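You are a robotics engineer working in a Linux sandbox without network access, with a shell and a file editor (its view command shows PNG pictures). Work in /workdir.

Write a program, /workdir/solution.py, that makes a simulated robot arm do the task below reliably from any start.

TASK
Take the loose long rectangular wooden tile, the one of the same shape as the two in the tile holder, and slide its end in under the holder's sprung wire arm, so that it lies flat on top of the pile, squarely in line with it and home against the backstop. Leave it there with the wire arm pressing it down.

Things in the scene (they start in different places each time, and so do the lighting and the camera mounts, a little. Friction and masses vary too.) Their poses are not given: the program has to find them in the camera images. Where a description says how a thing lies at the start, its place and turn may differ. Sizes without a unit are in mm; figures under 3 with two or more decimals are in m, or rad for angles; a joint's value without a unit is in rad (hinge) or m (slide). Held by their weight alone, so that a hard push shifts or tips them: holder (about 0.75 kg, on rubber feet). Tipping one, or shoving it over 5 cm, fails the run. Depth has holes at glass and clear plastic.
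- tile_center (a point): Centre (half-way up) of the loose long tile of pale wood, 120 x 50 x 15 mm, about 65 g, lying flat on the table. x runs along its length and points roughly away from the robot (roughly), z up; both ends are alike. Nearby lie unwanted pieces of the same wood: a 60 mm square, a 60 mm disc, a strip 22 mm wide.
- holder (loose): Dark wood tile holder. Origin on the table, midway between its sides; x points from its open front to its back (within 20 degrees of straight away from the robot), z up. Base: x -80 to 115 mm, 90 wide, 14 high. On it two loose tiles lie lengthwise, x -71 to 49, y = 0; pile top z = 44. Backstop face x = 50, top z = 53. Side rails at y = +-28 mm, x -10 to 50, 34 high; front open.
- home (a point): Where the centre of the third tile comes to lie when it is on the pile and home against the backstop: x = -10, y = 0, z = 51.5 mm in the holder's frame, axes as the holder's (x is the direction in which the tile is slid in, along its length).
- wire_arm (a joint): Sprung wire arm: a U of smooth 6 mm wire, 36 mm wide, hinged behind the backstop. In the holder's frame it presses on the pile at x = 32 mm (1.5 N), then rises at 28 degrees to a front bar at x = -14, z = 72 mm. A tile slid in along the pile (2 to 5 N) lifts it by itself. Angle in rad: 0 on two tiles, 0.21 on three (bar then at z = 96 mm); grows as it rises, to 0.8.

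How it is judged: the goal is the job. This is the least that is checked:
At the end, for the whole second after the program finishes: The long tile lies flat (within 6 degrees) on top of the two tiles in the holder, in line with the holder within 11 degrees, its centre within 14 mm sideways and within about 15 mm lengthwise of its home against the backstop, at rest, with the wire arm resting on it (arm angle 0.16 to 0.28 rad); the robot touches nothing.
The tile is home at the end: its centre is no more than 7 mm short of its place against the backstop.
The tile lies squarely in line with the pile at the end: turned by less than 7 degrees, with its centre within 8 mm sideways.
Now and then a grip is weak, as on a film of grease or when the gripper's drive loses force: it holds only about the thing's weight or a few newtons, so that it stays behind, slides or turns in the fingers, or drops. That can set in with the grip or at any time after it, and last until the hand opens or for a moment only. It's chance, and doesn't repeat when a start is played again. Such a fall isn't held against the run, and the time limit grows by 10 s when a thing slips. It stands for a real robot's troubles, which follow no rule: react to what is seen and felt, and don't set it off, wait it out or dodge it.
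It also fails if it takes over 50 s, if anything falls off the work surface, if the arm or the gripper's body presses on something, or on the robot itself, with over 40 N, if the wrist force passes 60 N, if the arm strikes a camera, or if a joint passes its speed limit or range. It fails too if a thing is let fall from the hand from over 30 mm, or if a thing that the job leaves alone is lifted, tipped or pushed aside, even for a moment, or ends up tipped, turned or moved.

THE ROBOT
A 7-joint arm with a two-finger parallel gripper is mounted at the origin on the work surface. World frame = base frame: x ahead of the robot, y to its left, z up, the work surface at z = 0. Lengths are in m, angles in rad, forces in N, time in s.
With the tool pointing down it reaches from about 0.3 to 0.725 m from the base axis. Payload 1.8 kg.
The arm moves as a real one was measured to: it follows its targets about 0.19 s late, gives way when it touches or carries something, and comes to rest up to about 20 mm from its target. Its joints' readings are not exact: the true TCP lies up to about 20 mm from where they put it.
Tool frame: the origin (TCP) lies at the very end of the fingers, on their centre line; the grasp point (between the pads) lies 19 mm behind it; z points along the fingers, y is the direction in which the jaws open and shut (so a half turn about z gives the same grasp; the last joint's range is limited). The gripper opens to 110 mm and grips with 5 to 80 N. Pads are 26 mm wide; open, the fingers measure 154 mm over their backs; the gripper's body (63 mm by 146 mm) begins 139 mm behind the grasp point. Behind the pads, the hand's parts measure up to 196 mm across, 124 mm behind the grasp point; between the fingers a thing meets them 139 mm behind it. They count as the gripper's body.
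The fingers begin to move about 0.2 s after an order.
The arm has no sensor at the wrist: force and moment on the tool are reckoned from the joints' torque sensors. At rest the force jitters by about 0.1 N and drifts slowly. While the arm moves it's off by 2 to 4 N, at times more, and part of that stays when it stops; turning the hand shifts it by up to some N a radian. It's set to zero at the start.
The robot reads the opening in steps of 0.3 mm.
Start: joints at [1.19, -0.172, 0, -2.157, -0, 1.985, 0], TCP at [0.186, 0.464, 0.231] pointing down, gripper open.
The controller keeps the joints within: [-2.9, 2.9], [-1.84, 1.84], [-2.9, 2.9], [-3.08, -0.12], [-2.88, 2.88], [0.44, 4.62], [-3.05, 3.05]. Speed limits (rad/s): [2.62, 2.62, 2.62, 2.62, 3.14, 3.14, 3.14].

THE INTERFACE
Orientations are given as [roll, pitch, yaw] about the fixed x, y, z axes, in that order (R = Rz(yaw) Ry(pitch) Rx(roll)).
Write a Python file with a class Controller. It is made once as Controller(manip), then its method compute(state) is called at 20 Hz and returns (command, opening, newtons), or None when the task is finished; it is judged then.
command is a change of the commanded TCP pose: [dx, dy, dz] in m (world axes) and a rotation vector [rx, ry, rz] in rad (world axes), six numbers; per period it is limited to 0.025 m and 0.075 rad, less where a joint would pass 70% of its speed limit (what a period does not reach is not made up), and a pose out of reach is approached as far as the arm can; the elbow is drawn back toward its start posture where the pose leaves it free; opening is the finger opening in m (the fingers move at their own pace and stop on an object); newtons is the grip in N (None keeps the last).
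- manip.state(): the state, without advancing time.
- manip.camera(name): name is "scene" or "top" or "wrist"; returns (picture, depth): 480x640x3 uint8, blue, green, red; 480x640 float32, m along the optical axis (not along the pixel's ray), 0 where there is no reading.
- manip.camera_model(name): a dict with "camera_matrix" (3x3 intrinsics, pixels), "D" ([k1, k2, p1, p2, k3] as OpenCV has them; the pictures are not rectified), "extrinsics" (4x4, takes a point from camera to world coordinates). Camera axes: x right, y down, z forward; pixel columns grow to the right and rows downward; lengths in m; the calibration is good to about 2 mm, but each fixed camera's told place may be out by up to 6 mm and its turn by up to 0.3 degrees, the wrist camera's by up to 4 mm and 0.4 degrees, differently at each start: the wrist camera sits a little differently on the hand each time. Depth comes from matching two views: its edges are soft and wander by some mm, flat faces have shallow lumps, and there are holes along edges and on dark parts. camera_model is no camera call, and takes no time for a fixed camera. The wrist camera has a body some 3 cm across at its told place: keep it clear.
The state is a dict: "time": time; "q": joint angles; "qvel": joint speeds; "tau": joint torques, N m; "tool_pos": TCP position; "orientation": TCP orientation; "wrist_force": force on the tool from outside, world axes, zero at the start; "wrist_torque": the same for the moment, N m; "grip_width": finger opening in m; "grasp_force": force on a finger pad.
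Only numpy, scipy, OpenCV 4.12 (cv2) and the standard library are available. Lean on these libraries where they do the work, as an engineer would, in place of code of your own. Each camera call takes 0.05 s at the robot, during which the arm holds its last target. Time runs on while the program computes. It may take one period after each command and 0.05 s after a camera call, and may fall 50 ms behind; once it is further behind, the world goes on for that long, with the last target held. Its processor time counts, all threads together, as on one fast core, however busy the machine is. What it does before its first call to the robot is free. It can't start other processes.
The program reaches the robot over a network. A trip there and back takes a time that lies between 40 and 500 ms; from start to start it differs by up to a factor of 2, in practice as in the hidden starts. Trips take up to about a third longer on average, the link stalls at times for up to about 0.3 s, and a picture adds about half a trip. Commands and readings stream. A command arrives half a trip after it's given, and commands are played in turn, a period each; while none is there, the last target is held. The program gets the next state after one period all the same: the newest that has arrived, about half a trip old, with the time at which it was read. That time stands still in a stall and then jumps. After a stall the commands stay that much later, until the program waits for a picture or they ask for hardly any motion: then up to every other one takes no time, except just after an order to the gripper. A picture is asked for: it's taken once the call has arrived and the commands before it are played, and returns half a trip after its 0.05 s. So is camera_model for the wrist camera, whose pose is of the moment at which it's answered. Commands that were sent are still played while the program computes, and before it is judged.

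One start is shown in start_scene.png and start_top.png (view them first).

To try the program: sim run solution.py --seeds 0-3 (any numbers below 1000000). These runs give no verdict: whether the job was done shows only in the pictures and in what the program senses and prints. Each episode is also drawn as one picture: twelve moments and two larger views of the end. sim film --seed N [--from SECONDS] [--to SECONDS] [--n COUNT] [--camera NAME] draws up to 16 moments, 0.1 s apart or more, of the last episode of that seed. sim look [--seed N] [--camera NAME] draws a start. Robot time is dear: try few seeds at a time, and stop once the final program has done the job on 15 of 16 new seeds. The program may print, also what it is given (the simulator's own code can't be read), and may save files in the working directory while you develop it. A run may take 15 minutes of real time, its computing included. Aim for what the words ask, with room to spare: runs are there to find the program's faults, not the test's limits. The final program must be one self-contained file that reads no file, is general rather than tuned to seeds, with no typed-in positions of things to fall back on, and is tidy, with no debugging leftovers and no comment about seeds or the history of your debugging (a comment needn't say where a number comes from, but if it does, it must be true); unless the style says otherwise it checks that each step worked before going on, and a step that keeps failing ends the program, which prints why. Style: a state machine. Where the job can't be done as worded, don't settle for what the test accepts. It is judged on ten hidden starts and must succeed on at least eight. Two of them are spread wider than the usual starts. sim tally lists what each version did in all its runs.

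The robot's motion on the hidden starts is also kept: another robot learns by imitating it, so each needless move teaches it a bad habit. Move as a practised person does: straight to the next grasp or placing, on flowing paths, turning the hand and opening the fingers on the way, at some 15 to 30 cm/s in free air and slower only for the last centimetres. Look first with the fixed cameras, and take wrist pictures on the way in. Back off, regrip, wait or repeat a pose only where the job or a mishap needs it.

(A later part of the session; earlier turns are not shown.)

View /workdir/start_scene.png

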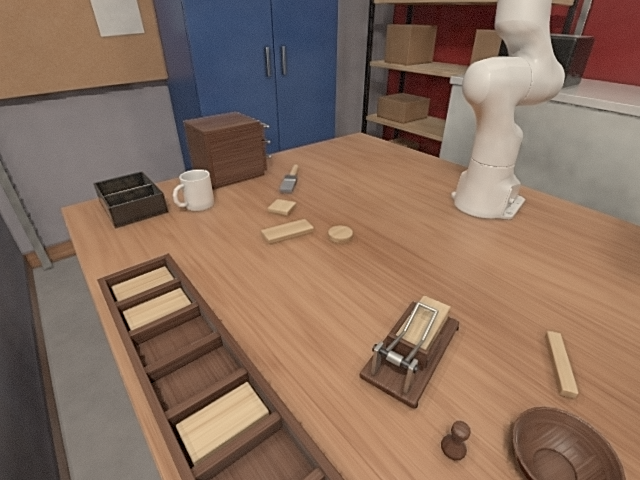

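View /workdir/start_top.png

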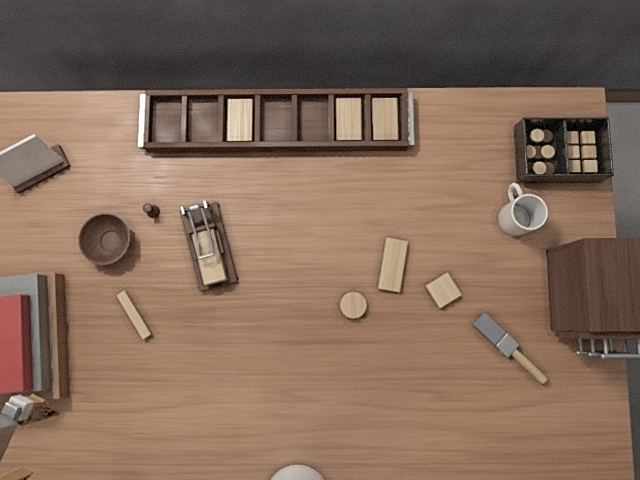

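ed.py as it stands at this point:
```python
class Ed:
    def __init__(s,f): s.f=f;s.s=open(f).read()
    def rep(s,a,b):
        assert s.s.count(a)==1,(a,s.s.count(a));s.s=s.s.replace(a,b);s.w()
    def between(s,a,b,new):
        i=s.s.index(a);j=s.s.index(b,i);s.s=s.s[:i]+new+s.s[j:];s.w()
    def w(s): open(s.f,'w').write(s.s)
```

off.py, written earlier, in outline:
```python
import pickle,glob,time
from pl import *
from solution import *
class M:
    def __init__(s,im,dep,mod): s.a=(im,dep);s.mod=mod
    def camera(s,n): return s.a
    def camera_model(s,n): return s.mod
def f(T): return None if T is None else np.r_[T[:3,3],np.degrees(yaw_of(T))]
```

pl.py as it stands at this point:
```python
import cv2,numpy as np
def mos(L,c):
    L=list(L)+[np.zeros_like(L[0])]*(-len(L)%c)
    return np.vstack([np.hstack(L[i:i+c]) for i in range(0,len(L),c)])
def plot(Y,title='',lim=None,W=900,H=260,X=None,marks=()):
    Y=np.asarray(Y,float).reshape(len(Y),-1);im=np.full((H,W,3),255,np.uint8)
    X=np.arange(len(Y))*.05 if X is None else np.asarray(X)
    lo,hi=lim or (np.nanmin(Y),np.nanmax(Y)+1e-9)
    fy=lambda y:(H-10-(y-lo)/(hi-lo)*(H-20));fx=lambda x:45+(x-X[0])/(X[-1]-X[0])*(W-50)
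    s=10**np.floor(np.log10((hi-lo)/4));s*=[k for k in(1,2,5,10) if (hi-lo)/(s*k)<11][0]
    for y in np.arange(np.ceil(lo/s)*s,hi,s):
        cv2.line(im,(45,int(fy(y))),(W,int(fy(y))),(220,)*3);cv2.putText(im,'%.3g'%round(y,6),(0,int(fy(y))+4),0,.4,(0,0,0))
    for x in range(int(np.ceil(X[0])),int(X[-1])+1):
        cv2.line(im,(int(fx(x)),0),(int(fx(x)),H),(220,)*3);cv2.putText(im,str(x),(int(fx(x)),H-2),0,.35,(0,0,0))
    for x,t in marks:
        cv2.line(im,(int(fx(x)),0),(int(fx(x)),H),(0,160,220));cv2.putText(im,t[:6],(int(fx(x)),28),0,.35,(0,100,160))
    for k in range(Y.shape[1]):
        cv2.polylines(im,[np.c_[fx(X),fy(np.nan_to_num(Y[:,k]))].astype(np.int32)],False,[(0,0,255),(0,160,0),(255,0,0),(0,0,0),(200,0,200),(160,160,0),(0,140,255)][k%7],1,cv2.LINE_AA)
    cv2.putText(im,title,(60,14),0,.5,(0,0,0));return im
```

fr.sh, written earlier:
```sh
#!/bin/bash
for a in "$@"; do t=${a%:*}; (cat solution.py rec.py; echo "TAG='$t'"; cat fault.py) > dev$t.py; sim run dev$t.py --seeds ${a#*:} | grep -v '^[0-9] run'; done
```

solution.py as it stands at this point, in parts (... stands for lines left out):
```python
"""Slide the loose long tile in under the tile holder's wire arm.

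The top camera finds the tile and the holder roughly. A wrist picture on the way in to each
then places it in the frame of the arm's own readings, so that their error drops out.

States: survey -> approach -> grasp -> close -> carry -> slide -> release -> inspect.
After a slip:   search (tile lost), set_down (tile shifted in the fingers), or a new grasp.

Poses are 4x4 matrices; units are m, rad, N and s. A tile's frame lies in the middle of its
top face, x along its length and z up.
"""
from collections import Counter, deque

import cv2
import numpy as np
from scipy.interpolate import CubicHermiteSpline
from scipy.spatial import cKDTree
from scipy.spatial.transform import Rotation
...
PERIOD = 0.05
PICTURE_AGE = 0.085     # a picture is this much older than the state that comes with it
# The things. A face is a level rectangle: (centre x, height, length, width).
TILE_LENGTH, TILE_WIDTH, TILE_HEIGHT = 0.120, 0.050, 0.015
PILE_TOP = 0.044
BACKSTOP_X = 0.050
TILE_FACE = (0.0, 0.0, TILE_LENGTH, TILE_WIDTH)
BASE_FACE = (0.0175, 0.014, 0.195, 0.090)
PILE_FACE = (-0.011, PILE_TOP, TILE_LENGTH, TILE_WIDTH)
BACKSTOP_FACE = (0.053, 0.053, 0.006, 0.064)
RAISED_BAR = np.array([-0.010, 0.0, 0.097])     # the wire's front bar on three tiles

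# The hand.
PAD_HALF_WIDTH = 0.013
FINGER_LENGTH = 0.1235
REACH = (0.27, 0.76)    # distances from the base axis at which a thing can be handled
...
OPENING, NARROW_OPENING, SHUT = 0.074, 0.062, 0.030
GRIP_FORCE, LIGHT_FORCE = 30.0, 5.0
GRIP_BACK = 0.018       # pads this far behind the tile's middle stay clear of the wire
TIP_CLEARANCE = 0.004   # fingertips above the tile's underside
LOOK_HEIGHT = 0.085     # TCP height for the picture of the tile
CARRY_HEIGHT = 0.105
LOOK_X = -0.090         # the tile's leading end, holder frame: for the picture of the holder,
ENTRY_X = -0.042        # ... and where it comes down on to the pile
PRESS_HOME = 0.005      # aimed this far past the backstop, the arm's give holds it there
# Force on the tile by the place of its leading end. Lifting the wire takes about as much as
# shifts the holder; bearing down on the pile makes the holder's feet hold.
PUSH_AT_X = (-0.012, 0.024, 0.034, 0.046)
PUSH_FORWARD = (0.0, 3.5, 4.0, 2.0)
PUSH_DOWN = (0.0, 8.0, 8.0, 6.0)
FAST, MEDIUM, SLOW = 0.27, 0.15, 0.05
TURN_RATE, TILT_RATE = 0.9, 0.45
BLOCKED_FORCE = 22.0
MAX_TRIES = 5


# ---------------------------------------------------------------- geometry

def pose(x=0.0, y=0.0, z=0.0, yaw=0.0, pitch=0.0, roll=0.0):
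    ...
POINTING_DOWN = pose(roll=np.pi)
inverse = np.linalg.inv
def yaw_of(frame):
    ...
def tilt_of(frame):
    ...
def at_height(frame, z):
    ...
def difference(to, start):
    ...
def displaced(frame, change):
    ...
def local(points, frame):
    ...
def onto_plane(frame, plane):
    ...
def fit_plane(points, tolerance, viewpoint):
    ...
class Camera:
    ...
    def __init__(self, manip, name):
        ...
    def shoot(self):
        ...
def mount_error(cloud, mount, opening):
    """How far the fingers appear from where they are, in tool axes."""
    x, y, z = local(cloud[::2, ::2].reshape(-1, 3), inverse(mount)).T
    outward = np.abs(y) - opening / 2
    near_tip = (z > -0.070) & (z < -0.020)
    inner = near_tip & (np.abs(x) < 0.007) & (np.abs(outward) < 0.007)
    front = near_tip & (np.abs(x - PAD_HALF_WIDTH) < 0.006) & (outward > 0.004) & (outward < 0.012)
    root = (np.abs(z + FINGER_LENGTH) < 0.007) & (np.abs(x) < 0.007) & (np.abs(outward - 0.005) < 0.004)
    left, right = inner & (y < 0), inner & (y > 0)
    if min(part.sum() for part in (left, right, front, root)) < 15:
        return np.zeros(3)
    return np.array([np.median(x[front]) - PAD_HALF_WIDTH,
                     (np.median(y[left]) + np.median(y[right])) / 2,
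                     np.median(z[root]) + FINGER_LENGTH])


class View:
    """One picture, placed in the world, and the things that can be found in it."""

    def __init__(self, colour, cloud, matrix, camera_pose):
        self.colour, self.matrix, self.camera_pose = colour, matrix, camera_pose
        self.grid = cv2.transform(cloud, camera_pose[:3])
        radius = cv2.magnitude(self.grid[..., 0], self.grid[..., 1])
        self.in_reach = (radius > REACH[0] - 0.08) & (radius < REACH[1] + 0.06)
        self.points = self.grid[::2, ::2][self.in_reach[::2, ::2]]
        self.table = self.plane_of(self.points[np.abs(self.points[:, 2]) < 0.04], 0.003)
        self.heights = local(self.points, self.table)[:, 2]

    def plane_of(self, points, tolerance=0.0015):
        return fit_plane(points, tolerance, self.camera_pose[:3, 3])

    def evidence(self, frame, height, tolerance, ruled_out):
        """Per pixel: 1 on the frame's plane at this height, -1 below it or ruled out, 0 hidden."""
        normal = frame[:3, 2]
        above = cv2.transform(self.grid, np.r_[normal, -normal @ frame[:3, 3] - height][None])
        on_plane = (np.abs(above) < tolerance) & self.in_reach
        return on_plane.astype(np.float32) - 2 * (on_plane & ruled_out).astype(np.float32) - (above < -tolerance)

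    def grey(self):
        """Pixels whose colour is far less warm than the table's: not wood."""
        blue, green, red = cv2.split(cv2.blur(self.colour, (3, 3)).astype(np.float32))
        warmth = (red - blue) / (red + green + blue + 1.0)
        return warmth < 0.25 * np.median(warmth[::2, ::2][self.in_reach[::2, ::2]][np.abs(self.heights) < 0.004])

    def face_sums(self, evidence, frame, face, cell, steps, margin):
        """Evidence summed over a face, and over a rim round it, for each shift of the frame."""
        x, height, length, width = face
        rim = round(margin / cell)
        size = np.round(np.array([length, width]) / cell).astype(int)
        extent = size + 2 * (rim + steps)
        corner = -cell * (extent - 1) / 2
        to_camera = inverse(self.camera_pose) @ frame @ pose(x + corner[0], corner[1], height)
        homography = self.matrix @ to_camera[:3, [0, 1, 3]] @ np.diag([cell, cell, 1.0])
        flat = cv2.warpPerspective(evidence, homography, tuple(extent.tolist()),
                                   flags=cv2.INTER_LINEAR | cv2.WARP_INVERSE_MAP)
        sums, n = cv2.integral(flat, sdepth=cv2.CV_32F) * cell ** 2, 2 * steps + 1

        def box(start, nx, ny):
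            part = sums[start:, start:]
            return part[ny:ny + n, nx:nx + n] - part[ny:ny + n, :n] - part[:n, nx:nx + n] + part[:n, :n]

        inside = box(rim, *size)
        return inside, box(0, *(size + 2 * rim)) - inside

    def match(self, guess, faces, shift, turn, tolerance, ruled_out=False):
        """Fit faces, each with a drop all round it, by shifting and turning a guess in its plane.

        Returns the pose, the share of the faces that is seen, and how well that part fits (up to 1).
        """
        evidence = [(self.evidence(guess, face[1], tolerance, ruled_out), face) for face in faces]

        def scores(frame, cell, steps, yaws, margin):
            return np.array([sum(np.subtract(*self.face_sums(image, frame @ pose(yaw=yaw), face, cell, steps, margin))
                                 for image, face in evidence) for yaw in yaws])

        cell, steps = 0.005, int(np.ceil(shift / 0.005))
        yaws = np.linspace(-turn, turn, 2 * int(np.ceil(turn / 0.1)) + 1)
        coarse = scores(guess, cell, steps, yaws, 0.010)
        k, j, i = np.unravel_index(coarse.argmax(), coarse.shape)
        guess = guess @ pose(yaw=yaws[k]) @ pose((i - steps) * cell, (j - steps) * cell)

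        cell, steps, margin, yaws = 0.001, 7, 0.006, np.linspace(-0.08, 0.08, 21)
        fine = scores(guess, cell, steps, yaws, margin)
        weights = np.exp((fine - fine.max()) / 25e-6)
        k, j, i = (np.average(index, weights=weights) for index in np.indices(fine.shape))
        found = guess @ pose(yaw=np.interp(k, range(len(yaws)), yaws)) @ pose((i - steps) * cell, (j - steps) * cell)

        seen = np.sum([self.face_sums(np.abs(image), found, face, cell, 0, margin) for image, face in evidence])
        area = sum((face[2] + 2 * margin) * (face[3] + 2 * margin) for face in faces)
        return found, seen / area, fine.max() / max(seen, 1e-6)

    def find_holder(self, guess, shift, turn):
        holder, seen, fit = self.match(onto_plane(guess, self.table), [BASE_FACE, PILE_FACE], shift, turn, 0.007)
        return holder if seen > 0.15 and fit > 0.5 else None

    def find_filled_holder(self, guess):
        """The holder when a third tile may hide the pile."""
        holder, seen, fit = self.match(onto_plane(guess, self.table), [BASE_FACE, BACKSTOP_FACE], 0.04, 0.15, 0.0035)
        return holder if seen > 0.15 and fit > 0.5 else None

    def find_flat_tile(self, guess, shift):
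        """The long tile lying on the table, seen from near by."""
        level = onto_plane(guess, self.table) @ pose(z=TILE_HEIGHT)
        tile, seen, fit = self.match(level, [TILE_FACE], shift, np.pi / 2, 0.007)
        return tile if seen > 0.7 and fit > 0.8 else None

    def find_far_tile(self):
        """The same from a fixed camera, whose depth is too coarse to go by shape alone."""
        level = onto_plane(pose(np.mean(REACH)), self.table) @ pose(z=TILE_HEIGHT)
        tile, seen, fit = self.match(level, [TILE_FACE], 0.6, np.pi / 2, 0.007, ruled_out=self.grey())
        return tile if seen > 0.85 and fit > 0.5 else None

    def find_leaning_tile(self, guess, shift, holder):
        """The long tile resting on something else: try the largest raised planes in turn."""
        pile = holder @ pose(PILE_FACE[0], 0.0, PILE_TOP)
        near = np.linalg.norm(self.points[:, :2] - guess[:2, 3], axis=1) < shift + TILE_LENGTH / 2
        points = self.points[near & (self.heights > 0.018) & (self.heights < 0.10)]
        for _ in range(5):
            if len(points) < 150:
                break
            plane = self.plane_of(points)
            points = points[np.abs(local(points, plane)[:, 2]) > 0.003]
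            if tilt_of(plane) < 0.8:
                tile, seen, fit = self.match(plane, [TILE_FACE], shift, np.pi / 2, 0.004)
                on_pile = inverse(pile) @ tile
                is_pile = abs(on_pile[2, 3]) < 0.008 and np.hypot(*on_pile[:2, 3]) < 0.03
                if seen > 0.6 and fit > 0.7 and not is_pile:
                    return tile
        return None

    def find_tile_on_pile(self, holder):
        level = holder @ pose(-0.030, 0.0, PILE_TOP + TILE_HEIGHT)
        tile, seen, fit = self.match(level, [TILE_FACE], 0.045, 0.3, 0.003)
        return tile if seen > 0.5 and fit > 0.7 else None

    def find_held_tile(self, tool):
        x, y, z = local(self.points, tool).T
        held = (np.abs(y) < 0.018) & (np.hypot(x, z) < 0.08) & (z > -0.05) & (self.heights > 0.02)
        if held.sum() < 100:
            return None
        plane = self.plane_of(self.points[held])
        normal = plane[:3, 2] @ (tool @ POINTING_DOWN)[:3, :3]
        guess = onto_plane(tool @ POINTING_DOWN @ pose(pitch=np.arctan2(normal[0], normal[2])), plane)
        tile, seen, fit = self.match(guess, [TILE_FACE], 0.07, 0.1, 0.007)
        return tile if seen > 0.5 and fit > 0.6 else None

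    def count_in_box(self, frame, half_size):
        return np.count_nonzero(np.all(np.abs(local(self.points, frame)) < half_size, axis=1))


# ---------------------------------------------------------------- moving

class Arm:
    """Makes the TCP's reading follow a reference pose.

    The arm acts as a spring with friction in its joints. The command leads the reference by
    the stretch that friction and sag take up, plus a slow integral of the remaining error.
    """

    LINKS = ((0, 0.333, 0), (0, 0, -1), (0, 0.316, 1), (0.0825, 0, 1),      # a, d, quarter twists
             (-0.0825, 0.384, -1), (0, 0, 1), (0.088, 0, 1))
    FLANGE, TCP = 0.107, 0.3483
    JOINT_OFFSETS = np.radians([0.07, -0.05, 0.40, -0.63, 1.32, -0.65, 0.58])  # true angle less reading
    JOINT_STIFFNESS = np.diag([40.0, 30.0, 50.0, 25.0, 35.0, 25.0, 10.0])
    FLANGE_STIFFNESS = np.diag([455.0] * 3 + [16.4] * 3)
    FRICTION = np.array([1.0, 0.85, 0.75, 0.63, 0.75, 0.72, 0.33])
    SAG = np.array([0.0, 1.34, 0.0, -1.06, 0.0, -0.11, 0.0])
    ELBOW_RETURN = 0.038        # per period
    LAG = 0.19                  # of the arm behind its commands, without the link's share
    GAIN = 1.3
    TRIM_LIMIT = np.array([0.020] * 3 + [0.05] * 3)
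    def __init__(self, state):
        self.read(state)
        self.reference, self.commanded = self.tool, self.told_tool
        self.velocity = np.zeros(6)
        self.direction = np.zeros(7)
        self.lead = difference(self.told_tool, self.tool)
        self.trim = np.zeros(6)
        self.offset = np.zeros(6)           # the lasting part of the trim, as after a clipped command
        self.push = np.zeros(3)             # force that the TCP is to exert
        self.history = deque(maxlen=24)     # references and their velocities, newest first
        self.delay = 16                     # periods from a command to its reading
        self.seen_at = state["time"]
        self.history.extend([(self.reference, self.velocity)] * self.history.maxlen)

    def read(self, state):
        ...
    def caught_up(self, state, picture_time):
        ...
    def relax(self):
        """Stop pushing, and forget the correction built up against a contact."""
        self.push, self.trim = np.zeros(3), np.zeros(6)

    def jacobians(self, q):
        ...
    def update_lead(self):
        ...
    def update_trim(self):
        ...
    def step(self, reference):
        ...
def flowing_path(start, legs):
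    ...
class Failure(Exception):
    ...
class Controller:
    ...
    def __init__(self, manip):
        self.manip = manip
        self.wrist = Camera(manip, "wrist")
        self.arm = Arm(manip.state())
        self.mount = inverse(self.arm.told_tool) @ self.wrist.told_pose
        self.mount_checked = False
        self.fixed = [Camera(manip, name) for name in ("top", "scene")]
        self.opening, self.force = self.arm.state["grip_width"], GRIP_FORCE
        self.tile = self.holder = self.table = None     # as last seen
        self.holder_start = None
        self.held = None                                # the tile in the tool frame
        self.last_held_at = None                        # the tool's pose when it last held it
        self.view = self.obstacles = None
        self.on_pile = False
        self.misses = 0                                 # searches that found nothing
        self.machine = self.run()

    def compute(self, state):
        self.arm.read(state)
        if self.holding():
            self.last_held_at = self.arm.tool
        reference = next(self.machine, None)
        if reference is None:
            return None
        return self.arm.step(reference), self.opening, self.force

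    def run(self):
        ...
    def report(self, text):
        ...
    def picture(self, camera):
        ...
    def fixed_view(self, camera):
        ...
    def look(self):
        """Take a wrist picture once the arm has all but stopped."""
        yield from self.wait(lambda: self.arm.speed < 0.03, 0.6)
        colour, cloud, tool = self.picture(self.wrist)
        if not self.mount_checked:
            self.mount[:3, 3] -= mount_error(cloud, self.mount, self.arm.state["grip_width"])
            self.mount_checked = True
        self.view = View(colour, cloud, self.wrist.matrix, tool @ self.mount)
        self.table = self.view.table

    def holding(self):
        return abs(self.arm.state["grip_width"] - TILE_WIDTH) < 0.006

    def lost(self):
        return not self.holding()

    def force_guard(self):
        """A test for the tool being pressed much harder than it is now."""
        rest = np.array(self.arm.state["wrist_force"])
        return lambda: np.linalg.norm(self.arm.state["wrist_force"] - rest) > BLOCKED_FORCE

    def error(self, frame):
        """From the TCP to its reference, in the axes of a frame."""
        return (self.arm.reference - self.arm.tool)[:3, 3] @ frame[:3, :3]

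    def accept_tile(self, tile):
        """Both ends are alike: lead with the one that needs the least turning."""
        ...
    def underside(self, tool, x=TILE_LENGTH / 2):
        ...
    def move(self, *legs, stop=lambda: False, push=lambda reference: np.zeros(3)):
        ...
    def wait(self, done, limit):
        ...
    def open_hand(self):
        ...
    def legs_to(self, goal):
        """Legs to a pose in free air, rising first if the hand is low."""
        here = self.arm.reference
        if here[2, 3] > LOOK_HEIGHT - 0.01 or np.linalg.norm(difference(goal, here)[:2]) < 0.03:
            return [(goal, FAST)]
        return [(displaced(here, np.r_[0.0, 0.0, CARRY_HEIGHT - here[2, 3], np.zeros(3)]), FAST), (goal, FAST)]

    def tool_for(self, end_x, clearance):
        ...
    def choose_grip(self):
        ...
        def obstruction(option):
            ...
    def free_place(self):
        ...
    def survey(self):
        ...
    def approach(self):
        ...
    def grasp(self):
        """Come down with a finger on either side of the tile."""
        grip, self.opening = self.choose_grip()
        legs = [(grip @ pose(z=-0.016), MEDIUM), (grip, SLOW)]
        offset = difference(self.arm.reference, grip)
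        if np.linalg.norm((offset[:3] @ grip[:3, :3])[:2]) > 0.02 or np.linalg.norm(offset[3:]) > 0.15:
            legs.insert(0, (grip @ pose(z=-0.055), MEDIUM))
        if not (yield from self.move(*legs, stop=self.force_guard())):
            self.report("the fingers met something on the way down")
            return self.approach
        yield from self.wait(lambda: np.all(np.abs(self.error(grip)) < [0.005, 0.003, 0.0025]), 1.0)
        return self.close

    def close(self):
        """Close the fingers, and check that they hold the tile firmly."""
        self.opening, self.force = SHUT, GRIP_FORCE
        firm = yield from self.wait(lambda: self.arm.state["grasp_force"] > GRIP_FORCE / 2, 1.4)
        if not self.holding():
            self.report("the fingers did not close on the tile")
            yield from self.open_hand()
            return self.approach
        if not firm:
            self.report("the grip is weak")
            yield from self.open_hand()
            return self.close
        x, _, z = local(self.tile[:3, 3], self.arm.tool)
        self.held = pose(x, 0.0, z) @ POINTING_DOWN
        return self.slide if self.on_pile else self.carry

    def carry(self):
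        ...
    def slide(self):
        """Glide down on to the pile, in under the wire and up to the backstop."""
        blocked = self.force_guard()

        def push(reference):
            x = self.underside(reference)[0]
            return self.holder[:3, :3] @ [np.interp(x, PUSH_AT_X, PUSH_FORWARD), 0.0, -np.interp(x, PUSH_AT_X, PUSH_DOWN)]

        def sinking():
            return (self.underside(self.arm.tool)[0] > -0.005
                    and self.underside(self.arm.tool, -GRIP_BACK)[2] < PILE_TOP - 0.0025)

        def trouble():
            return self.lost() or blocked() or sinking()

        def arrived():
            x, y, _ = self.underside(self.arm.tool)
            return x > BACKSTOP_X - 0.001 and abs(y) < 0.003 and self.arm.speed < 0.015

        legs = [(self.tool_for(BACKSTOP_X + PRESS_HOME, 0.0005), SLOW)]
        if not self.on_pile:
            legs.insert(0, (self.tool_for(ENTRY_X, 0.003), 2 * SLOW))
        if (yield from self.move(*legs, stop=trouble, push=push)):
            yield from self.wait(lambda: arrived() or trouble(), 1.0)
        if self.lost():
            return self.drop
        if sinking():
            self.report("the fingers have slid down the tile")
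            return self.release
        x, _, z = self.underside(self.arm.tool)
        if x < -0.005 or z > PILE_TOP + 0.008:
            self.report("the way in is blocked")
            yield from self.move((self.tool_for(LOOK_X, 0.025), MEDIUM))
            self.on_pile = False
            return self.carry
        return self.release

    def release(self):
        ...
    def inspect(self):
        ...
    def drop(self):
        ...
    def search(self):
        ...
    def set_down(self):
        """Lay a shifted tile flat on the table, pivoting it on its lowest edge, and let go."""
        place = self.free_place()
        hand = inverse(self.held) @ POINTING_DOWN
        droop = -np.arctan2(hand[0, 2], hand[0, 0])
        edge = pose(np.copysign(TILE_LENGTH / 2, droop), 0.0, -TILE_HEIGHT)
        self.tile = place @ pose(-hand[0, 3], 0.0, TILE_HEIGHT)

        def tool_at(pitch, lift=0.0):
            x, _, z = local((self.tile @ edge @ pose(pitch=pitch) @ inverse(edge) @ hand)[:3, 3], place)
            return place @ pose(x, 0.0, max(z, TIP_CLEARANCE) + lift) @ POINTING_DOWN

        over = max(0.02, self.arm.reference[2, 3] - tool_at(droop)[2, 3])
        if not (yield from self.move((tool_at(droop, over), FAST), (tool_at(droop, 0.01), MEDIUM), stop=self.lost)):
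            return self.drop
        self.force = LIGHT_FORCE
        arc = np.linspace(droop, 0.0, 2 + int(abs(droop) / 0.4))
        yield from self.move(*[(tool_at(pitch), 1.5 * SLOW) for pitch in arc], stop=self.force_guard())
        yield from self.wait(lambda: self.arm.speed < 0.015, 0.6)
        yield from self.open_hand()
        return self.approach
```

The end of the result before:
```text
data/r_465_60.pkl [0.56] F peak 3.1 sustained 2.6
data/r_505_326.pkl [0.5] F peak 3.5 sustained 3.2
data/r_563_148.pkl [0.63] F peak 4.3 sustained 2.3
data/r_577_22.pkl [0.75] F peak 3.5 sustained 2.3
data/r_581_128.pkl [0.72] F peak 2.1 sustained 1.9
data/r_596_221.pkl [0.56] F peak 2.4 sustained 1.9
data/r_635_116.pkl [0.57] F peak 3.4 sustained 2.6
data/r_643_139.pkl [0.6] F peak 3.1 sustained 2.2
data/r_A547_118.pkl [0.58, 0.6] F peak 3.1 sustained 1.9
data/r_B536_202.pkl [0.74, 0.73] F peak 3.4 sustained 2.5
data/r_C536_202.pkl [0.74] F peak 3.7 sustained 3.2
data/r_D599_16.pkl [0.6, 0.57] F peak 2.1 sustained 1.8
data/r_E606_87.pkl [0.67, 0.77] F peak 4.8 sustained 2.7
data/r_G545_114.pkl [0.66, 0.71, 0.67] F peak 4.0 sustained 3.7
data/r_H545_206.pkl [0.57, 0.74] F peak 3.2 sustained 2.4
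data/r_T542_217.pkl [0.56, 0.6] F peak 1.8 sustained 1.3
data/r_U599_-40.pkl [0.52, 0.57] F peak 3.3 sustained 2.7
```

```bash
cd /workdir; python3 - <<'E'
from ed import Ed
e=Ed('solution.py');rep=e.rep
e.between("The top camera finds","States:",'''The top camera finds the tile and the holder roughly. A wrist picture on the way in to each
then places it relative to the hand; the one of the holder also shows how the tile is held.

''')
rep("After a slip:   search (tile lost), set_down (tile shifted in the fingers), or a new grasp.","After a slip: drop -> search (tile lost), set_down (tile shifted in the fingers),\nor a new grasp on the pile (tile left short).")
rep("BLOCKED_FORCE = 22.0","TOUCH_FORCE, BLOCKED_FORCE = 6.5, 22.0")
rep("BACKSTOP_FACE = (0.053, 0.053, 0.006, 0.064)","BACKSTOP_FACE = (0.053, 0.053, 0.006, 0.064)    # as it shows in the depth pictures")
rep("""Makes the TCP's reading follow""","""Makes the TCP follow""")
rep("self.direction = np.zeros(7)","self.direction = np.zeros(7)        # the way each joint last moved, -1 to 1")
e.between("    def force_guard","    def error(",'''    def force_guard(self, limit):
        """A test for the force on the tool staying more than a limit away from what it is now."""
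        rest = np.mean(self.forces, axis=0)
        return lambda: np.linalg.norm(np.array(self.forces) - rest, axis=1).min() > limit

''')
rep("""        self.arm.read(state)
        if self.holding""","""        if state["time"] > self.arm.state["time"]:
            self.forces.append(state["wrist_force"])
        self.arm.read(state)
        if self.holding""")
rep("        self.on_pile = False\n        self.misses","        self.forces = deque([self.arm.state[\"wrist_force\"]], maxlen=3)\n        self.on_pile = False\n        self.misses")
e.s=e.s.replace("stop=self.force_guard()","stop=self.force_guard(BLOCKED_FORCE)")
rep("blocked = self.force_guard()","touched, blocked = self.force_guard(TOUCH_FORCE), self.force_guard(BLOCKED_FORCE)")
rep("""            return self.holder[:3, :3] @ [np.interp(x, PUSH_AT_X, PUSH_FORWARD), 0.0, -np.interp(x, PUSH_AT_X, PUSH_DOWN)]""","""            forward, down = np.interp(x, PUSH_AT_X, PUSH_FORWARD), np.interp(x, PUSH_AT_X, PUSH_DOWN)
            return self.holder[:3, :3] @ [forward, 0.0, -down]""")
rep("""            return self.lost() or blocked() or sinking()""","""            in_free_air = self.underside(self.arm.tool)[0] < -0.025
            return self.lost() or blocked() or sinking() or (in_free_air and touched())""")
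rep("arrived() or trouble(), 1.0)","arrived() or trouble(), 1.2)")
rep("GRIP_FORCE / 2, 1.4)","GRIP_FORCE / 2, 1.6)")
rep("        self.table = self.view.table\n","        self.table = self.view.table\n        self.holder = onto_plane(self.holder, self.table)\n")
rep('''        """The long tile lying on the table, seen from near by."""''','''        """The long tile lying on the table near a guess."""''')
rep("""shift, np.pi / 2, 0.007)
        return tile if seen > 0.7 and fit > 0.8 else""","""shift, np.pi / 2, 0.007, ruled_out=self.grey())
        return tile if seen > 0.7 and fit > 0.7 else""")
rep('''"""The same from a fixed camera, whose depth is too coarse to go by shape alone."""''','''"""The same anywhere in reach, in the coarser depth of a fixed camera."""''')
E
awk 'length>120{print FILENAME": "FNR}' solution.py
sed -i "s/'G':(x>.036/'I':(s.cur=='slide',.0498,5),'G':(x>.036/" fault.py; ./fr.sh U:25 I:28 F:29
```

```text
seed 25: ran (25.82 s, 0.1 s of it while the program computed)
  peaks (forces smoothed over 0.04 s; joint_speed as a share of its limit): {'wrist_N': 9.58, 'joint_speed': 0.68}
  printed:
       > approach 0.42 [0.1726 0.4593 0.224 ] 6
       > grasp 4.95 [ 0.5337 -0.355   0.0819] 6
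       > close 8.41 [ 0.539  -0.3552  0.0148] 6
       > carry 9.01 [ 0.5388 -0.358   0.0123] 6
     12.2 s  the tile has shifted in the fingers
       > set_down 12.22 [ 0.4324 -0.0247  0.0946] 6
       > approach 14.77 [0.3952 0.0141 0.0122] 6
       > grasp 16.01 [0.3937 0.0133 0.0914] 6
       > close 17.11 [0.3927 0.0151 0.0048] 6
       > carry 17.51 [ 3.936e-01  1.500e-02 -3.000e-04] 6
       > slide 19.16 [ 0.4284 -0.028   0.0922] 6
       > release 22.35 [ 0.5761 -0.0366  0.0443] 6
       > inspect 23.66 [ 0.5572 -0.0353  0.1088] 6
     24.2 s  tile -1.1 mm short, 0.3 mm aside, turned 0.0 deg, wire on it
     24.2 s  done
       > end 24.2 [ 0.5335 -0.0338  0.124 ] 6
    rec U599_-40
seed 25 drawn, picture: /workdir/pics/film_47_25.png
seed 28: ran (16.86 s, 0.09 s of it while the program computed)
  peaks (forces smoothed over 0.04 s; joint_speed as a share of its limit): {'wrist_N': 9.77, 'joint_speed': 0.28}
  printed:
       > approach 0.55 [0.1727 0.4594 0.224 ] 7
       > grasp 4.7 [ 0.5206 -0.2308  0.0831] 7
       > close 5.9 [ 0.5195 -0.2385  0.0057] 7
       > carry 6.36 [ 0.5211 -0.2385  0.0029] 7
       > slide 9.9 [0.3754 0.3175 0.0948] 7
    FAULT
       > release 13.21 [0.5198 0.2706 0.0471] 7
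       > inspect 14.55 [0.5029 0.2831 0.1049] 7
     15.1 s  tile -0.4 mm short, -0.9 mm aside, turned 0.4 deg, wire on it
     15.1 s  done
       > end 15.1 [0.4778 0.2841 0.1259] 7
    rec I535_264
seed 28 drawn, picture: /workdir/pics/film_48_28.png
seed 29: ran (22.34 s, 0.06 s of it while the program computed)
  peaks (forces smoothed over 0.04 s; joint_speed as a share of its limit): {'wrist_N': 12.14, 'joint_speed': 0.27}
  printed:
       > approach 0.68 [0.1726 0.4594 0.224 ] 8
       > grasp 4.89 [ 0.5015 -0.2353  0.0835] 8
       > close 6.15 [ 0.5008 -0.2363  0.0049] 8
       > carry 6.65 [ 0.5023 -0.2368  0.0028] 8
    FAULT
      9.6 s  the tile has slipped out of the fingers
       > drop 9.58 [0.3356 0.0655 0.0986] 8
       > search 10.03 [0.3356 0.065  0.0986] 8
       > grasp 11.43 [0.3243 0.0517 0.1536] 8
       > close 13.12 [0.3303 0.0831 0.0026] 8
       > carry 13.63 [ 0.3309  0.0835 -0.0008] 8
       > slide 15.16 [0.3378 0.0632 0.1009] 8
       > release 18.42 [0.4781 0.0415 0.0436] 8
       > inspect 19.82 [0.4671 0.0456 0.0966] 8
     20.5 s  tile 0.5 mm short, 0.0 mm aside, turned 0.5 deg, wire on it
     20.5 s  done
       > end 20.52 [0.4379 0.0483 0.122 ] 8
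    rec F503_36
seed 29 drawn, picture: /workdir/pics/film_49_29.png
```

```bash
cd /workdir; cat > dz.py <<'E'
import sys
from off import *
G=[]
for k in sys.argv[1:]:
    log,pics,mods=pickle.load(open(f'data/r_{k}.pkl','rb'))
    for i in range(1,len(log)):
        if log[i]['name']=='grasp' and log[i-1]['name']!='grasp':
            j=next(j for j in range(i,len(log)) if log[j]['name'] in('carry','slide'));l=log[i:j+6];z0=log[j-1]['ref'][2,3]
            G.append(plot([[(a['ref'][2,3]-z0)*1e3,(a['due'][2,3]-z0)*1e3,(a['tool'][2,3]-z0)*1e3,a['trim'][2]*1e3,a['st']['wrist_force'][2],a['st']['grasp_force']/3] for a in l],k+' z0=%.1f'%(z0*1e3),(-8,25),W=600,H=330))
cv2.imwrite('pics/g.png',mos(G,3))
E
python3 dz.py F503_36 U599_-40 I535_264 B536_202 H545_206
```

View /workdir/pics/g.png

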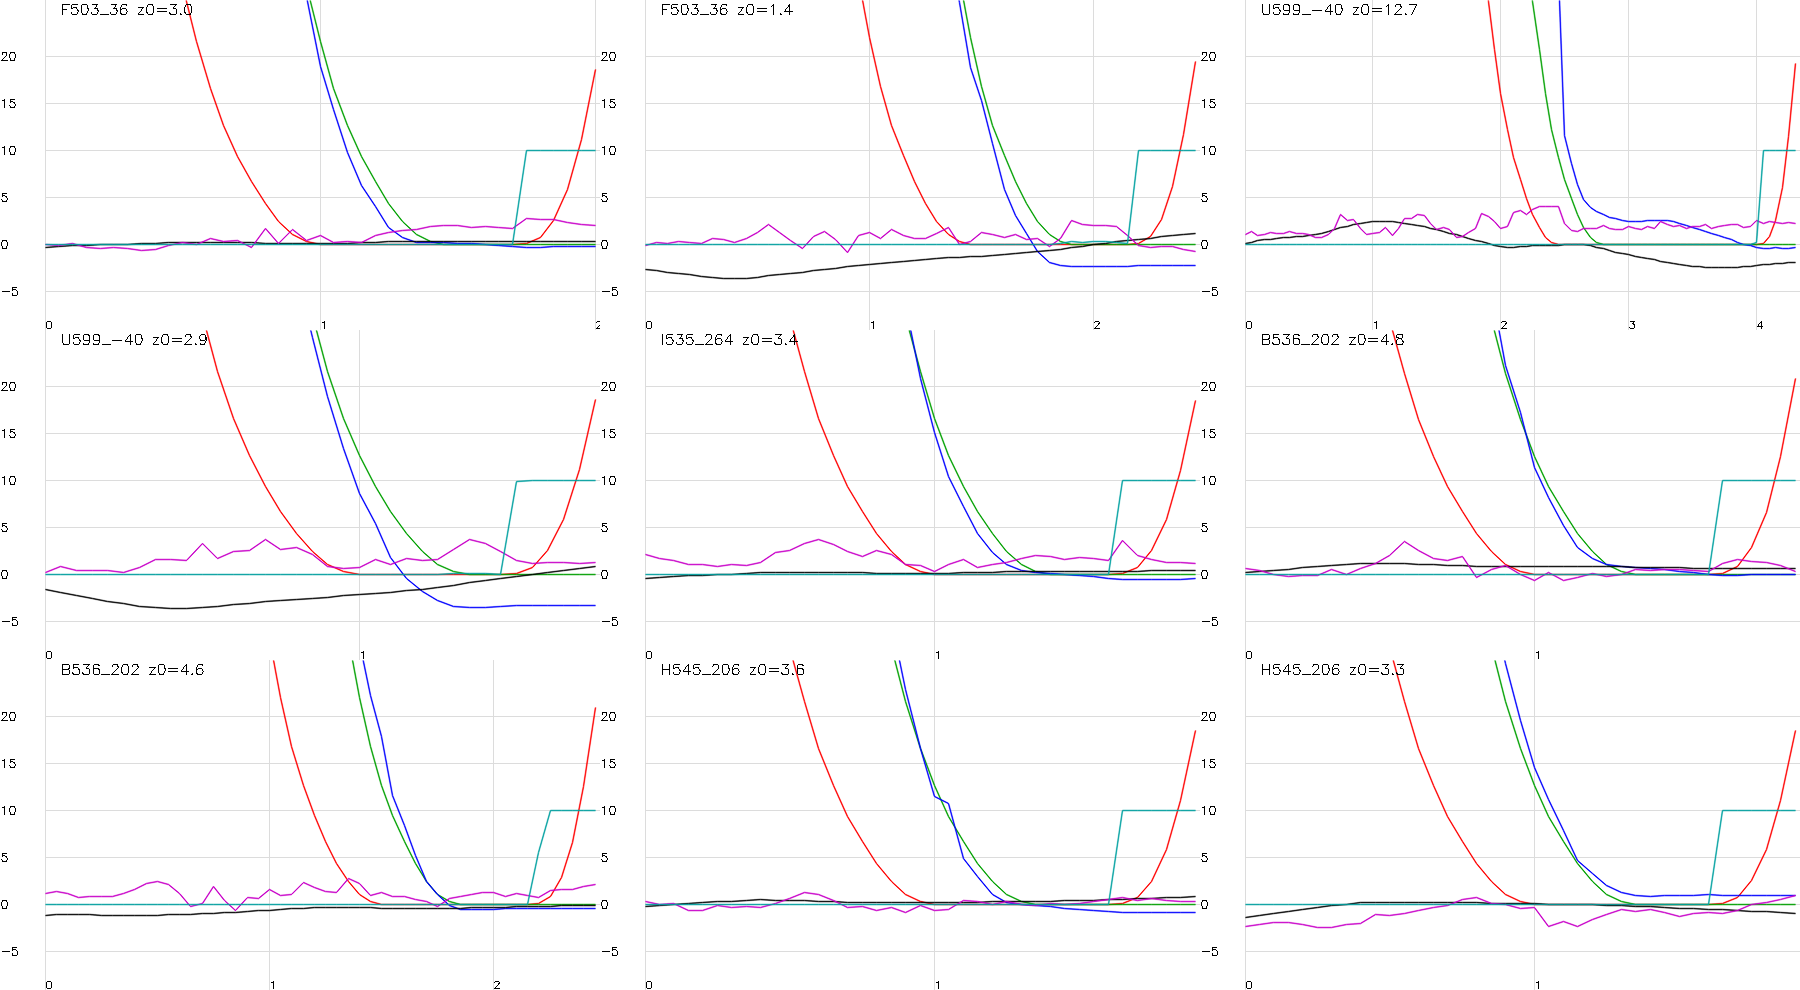

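```bash
cd /workdir; python3 - <<'E'
from ed import Ed
e=Ed('solution.py');rep=e.rep
rep("""        if here[2, 3] > LOOK_HEIGHT - 0.01 or np.linalg.norm(difference(goal, here)[:2]) < 0.03:
            return [(goal, FAST)]""","""        if np.linalg.norm(difference(goal, here)[:2]) < 0.03:
            return [(goal, MEDIUM)]
        if here[2, 3] > LOOK_HEIGHT - 0.01:
            return [(goal, FAST)]""")
rep("        grip, self.opening = self.choose_grip()\n","        grip, self.opening = self.choose_grip()\n        self.arm.relax()\n")
rep("built up against a contact.","built up against a contact or friction.")
E
sim run solution.py --seeds 100-107 | tee /tmp/f1
```

```text
seed 100: ran (15.06 s, 0.07 s of it while the program computed)
  peaks (forces smoothed over 0.04 s; joint_speed as a share of its limit): {'wrist_N': 9.96, 'joint_speed': 0.24}
  printed:
     13.7 s  tile -0.3 mm short, -0.9 mm aside, turned -0.9 deg, wire on it
     13.7 s  done
seed 101: ran (16.97 s, 0.07 s of it while the program computed)
  peaks (forces smoothed over 0.04 s; joint_speed as a share of its limit): {'wrist_N': 11.42, 'joint_speed': 0.36}
  printed:
     15.6 s  tile -0.6 mm short, 1.0 mm aside, turned 0.5 deg, wire on it
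     15.6 s  done
seed 102: ran (16.87 s, 0.07 s of it while the program computed)
  peaks (forces smoothed over 0.04 s; joint_speed as a share of its limit): {'wrist_N': 9.58, 'joint_speed': 0.33}
  printed:
     15.5 s  tile -1.0 mm short, -1.0 mm aside, turned 0.2 deg, wire on it
     15.5 s  done
seed 103: ran (16.17 s, 0.07 s of it while the program computed)
  peaks (forces smoothed over 0.04 s; joint_speed as a share of its limit): {'wrist_N': 10.64, 'joint_speed': 0.27}
  printed:
     14.8 s  tile -1.0 mm short, 0.4 mm aside, turned 0.5 deg, wire on it
     14.8 s  done
seed 104: ran (14.93 s, 0.07 s of it while the program computed)
  peaks (forces smoothed over 0.04 s; joint_speed as a share of its limit): {'wrist_N': 8.55, 'joint_speed': 0.23}
  printed:
     13.6 s  tile -1.2 mm short, -0.7 mm aside, turned 0.9 deg, wire on it
     13.6 s  done
seed 105: ran (16.72 s, 0.07 s of it while the program computed)
  peaks (forces smoothed over 0.04 s; joint_speed as a share of its limit): {'wrist_N': 8.86, 'joint_speed': 0.29}
  printed:
     15.4 s  tile -0.2 mm short, 0.2 mm aside, turned 0.8 deg, wire on it
     15.4 s  done
seed 106: ran (15.85 s, 0.07 s of it while the program computed)
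  peaks (forces smoothed over 0.04 s; joint_speed as a share of its limit): {'wrist_N': 9.1, 'joint_speed': 0.33}
  printed:
     14.5 s  tile -0.6 mm short, -0.2 mm aside, turned -0.0 deg, wire on it
     14.5 s  done
seed 107: ran (16.17 s, 0.07 s of it while the program computed)
  peaks (forces smoothed over 0.04 s; joint_speed as a share of its limit): {'wrist_N': 9.04, 'joint_speed': 0.27}
  printed:
     14.8 s  tile -0.8 mm short, 0.7 mm aside, turned 0.3 deg, wire on it
     14.8 s  done
seed 100 drawn, picture: /workdir/pics/film_57_100.png
seed 101 drawn, picture: /workdir/pics/film_57_101.png
seed 102 drawn, picture: /workdir/pics/film_57_102.png
seed 103 drawn, picture: /workdir/pics/film_57_103.png
seed 104 drawn, picture: /workdir/pics/film_57_104.png
seed 105 drawn, picture: /workdir/pics/film_57_105.png
seed 106 drawn, picture: /workdir/pics/film_57_106.png
seed 107 drawn, picture: /workdir/pics/film_57_107.png
8 run
```

```bash
cd /workdir; sim run solution.py --seeds 108-115 | grep -v drawn; python3 -c "
from pl import *;import glob
I=[cv2.imread(sorted(glob.glob('pics/film_*_%d.png'%s))[-1]) for s in range(100,116)]
cv2.imwrite('pics/g.png',mos([cv2.resize(i[675:945,200:400],None,fx=1.2,fy=1.2) for i in I],8))
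cv2.imwrite('pics/b.png',mos([cv2.resize(i[675:,600:],None,fx=.8,fy=.8) for i in I],4))"; sim tally
```

View /workdir/pics/g.png

View /workdir/pics/b.png

```text
seed 108: ran (16.88 s, 0.07 s of it while the program computed)
  peaks (forces smoothed over 0.04 s; joint_speed as a share of its limit): {'wrist_N': 9.52, 'joint_speed': 0.31}
  printed:
     15.5 s  tile -1.4 mm short, -1.1 mm aside, turned -0.1 deg, wire on it
     15.5 s  done
seed 109: ran (16.86 s, 0.07 s of it while the program computed)
  peaks (forces smoothed over 0.04 s; joint_speed as a share of its limit): {'wrist_N': 9.21, 'joint_speed': 0.3}
  printed:
     15.5 s  tile -1.3 mm short, -0.7 mm aside, turned -0.9 deg, wire on it
     15.5 s  done
seed 110: ran (15.69 s, 0.07 s of it while the program computed)
  peaks (forces smoothed over 0.04 s; joint_speed as a share of its limit): {'wrist_N': 10.42, 'joint_speed': 0.29}
  printed:
     14.3 s  tile -1.5 mm short, -0.7 mm aside, turned -0.2 deg, wire on it
     14.3 s  done
seed 111: ran (16.49 s, 0.06 s of it while the program computed)
  peaks (forces smoothed over 0.04 s; joint_speed as a share of its limit): {'wrist_N': 10.65, 'joint_speed': 0.3}
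  printed:
     15.1 s  tile -0.8 mm short, 0.1 mm aside, turned -0.5 deg, wire on it
     15.1 s  done
seed 112: ran (21.37 s, 0.07 s of it while the program computed)
  peaks (forces smoothed over 0.04 s; joint_speed as a share of its limit): {'wrist_N': 9.05, 'joint_speed': 0.25}
  printed:
      7.0 s  the tile has slipped out of the fingers
     20.0 s  tile -0.2 mm short, -0.9 mm aside, turned -0.5 deg, wire on it
     20.0 s  done
seed 113: ran (16.05 s, 0.06 s of it while the program computed)
  peaks (forces smoothed over 0.04 s; joint_speed as a share of its limit): {'wrist_N': 9.71, 'joint_speed': 0.35}
  printed:
     14.7 s  tile -1.7 mm short, -1.0 mm aside, turned 0.3 deg, wire on it
     14.7 s  done
seed 114: ran (16.17 s, 0.06 s of it while the program computed)
  peaks (forces smoothed over 0.04 s; joint_speed as a share of its limit): {'wrist_N': 8.7, 'joint_speed': 0.34}
  printed:
     14.8 s  tile -2.0 mm short, -1.3 mm aside, turned 0.5 deg, wire on it
     14.8 s  done
seed 115: ran (15.07 s, 0.06 s of it while the program computed)
  peaks (forces smoothed over 0.04 s; joint_speed as a share of its limit): {'wrist_N': 10.76, 'joint_speed': 0.26}
  printed:
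     13.7 s  tile -0.4 mm short, 0.0 mm aside, turned -0.2 deg, wire on it
     13.7 s  done
8 run
versions 1-10: 38 runs
version 11, devC.py: 1 runs, on seeds 21; peak wrist force 39 N, highest fall 0 mm, largest shift of a thing to be left alone 0 mm
version 12, devD.py: 1 runs, on seeds 22; peak wrist force 9 N, highest fall 0 mm, largest shift of a thing to be left alone 1 mm
version 13, devE.py: 1 runs, on seeds 23; peak wrist force 10 N, highest fall 4 mm, largest shift of a thing to be left alone 1 mm
version 14, devB.py: 1 runs, on seeds 21; peak wrist force 10 N, highest fall 0 mm, largest shift of a thing to be left alone 0 mm
version 15, devT.py: 1 runs, on seeds 24; peak wrist force 9 N, highest fall 0 mm, largest shift of a thing to be left alone 0 mm
version 16, devU.py: 1 runs, on seeds 25; peak wrist force 9 N, highest fall 1 mm, largest shift of a thing to be left alone 0 mm
version 17, devH.py: 1 runs, on seeds 26; peak wrist force 11 N, highest fall 48 mm, largest shift of a thing to be left alone 0 mm
version 18, devG.py: 1 runs, on seeds 27; peak wrist force 10 N, highest fall 0 mm, largest shift of a thing to be left alone 0 mm
version 19, devU.py: 1 runs, on seeds 25; peak wrist force 10 N, highest fall 0 mm, largest shift of a thing to be left alone 0 mm
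version 20, devI.py: 1 runs, on seeds 28; peak wrist force 10 N, highest fall 0 mm, largest shift of a thing to be left alone 0 mm
version 21, devF.py: 1 runs, on seeds 29; peak wrist force 12 N, highest fall 69 mm, largest shift of a thing to be left alone 1 mm
version 22, solution.py as it stands: 16 runs, on seeds 100-115; peak wrist force 11 N, highest fall 0 mm, largest shift of a thing to be left alone 1 mm
```

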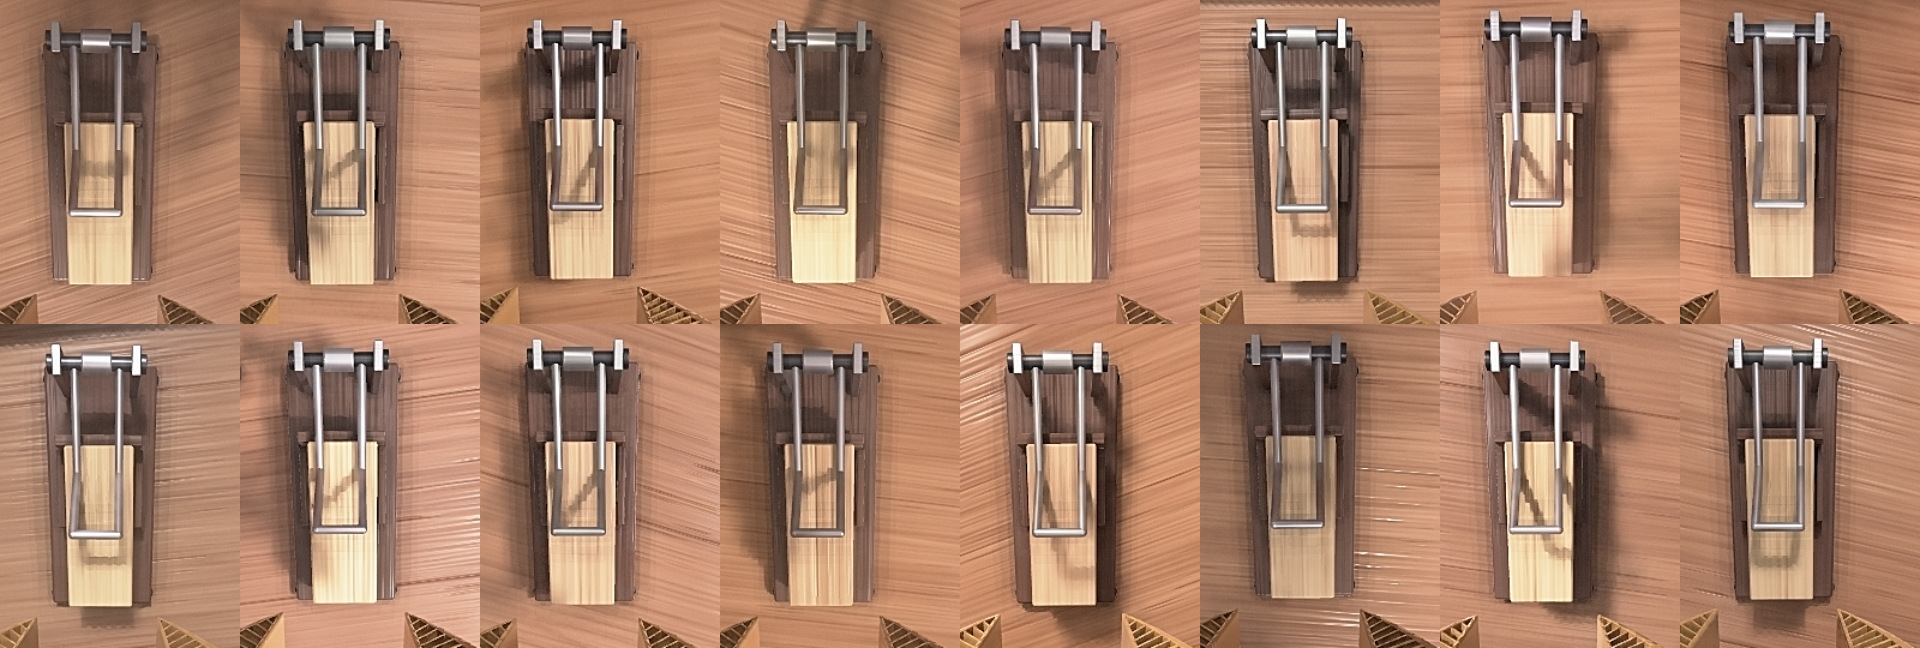

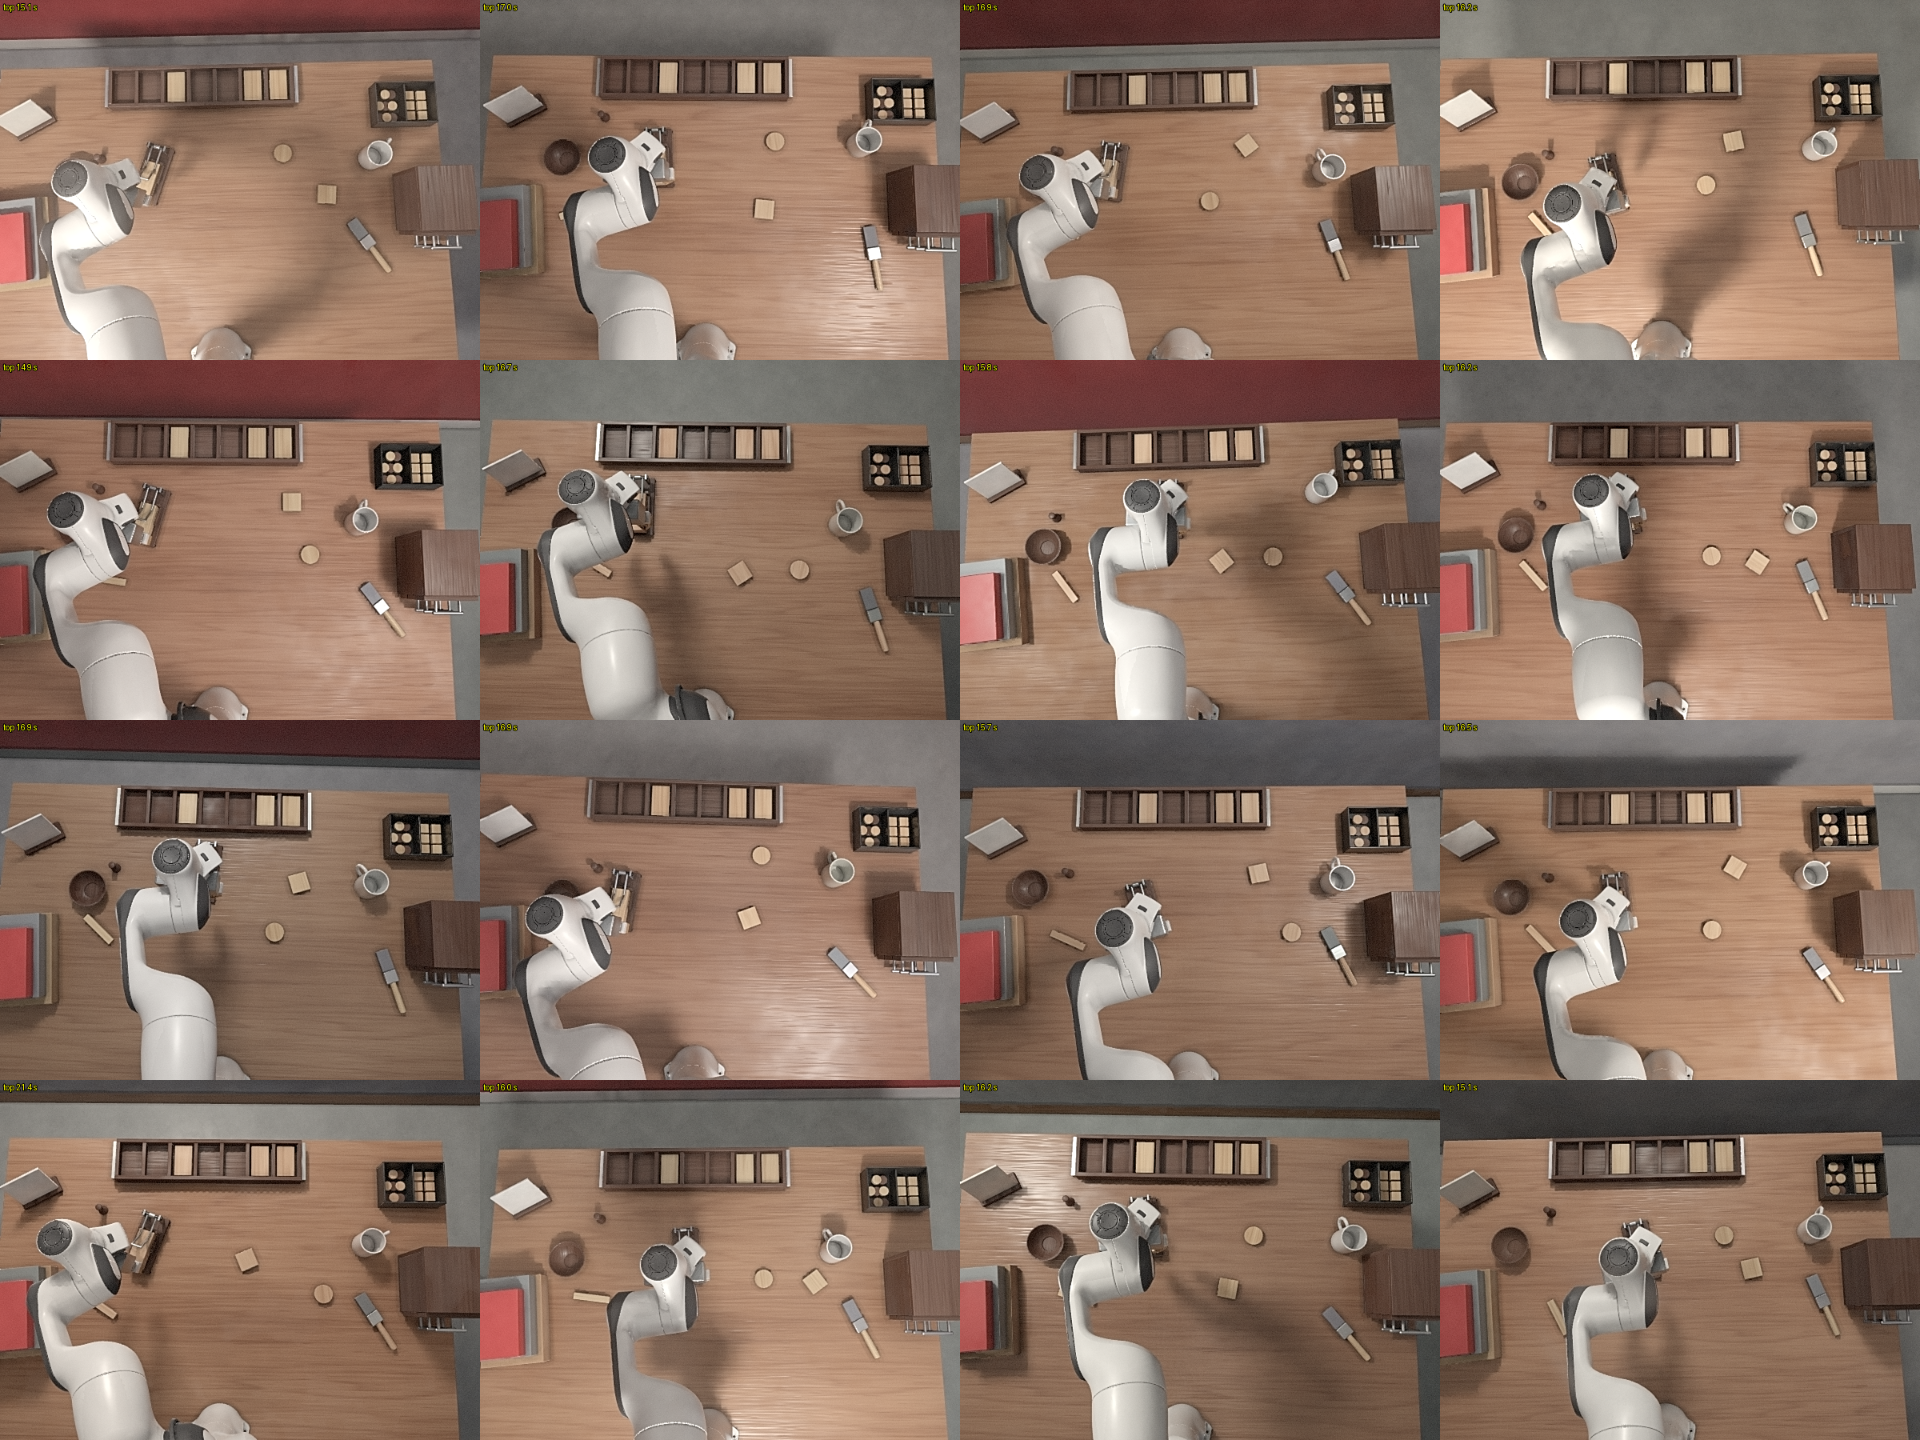

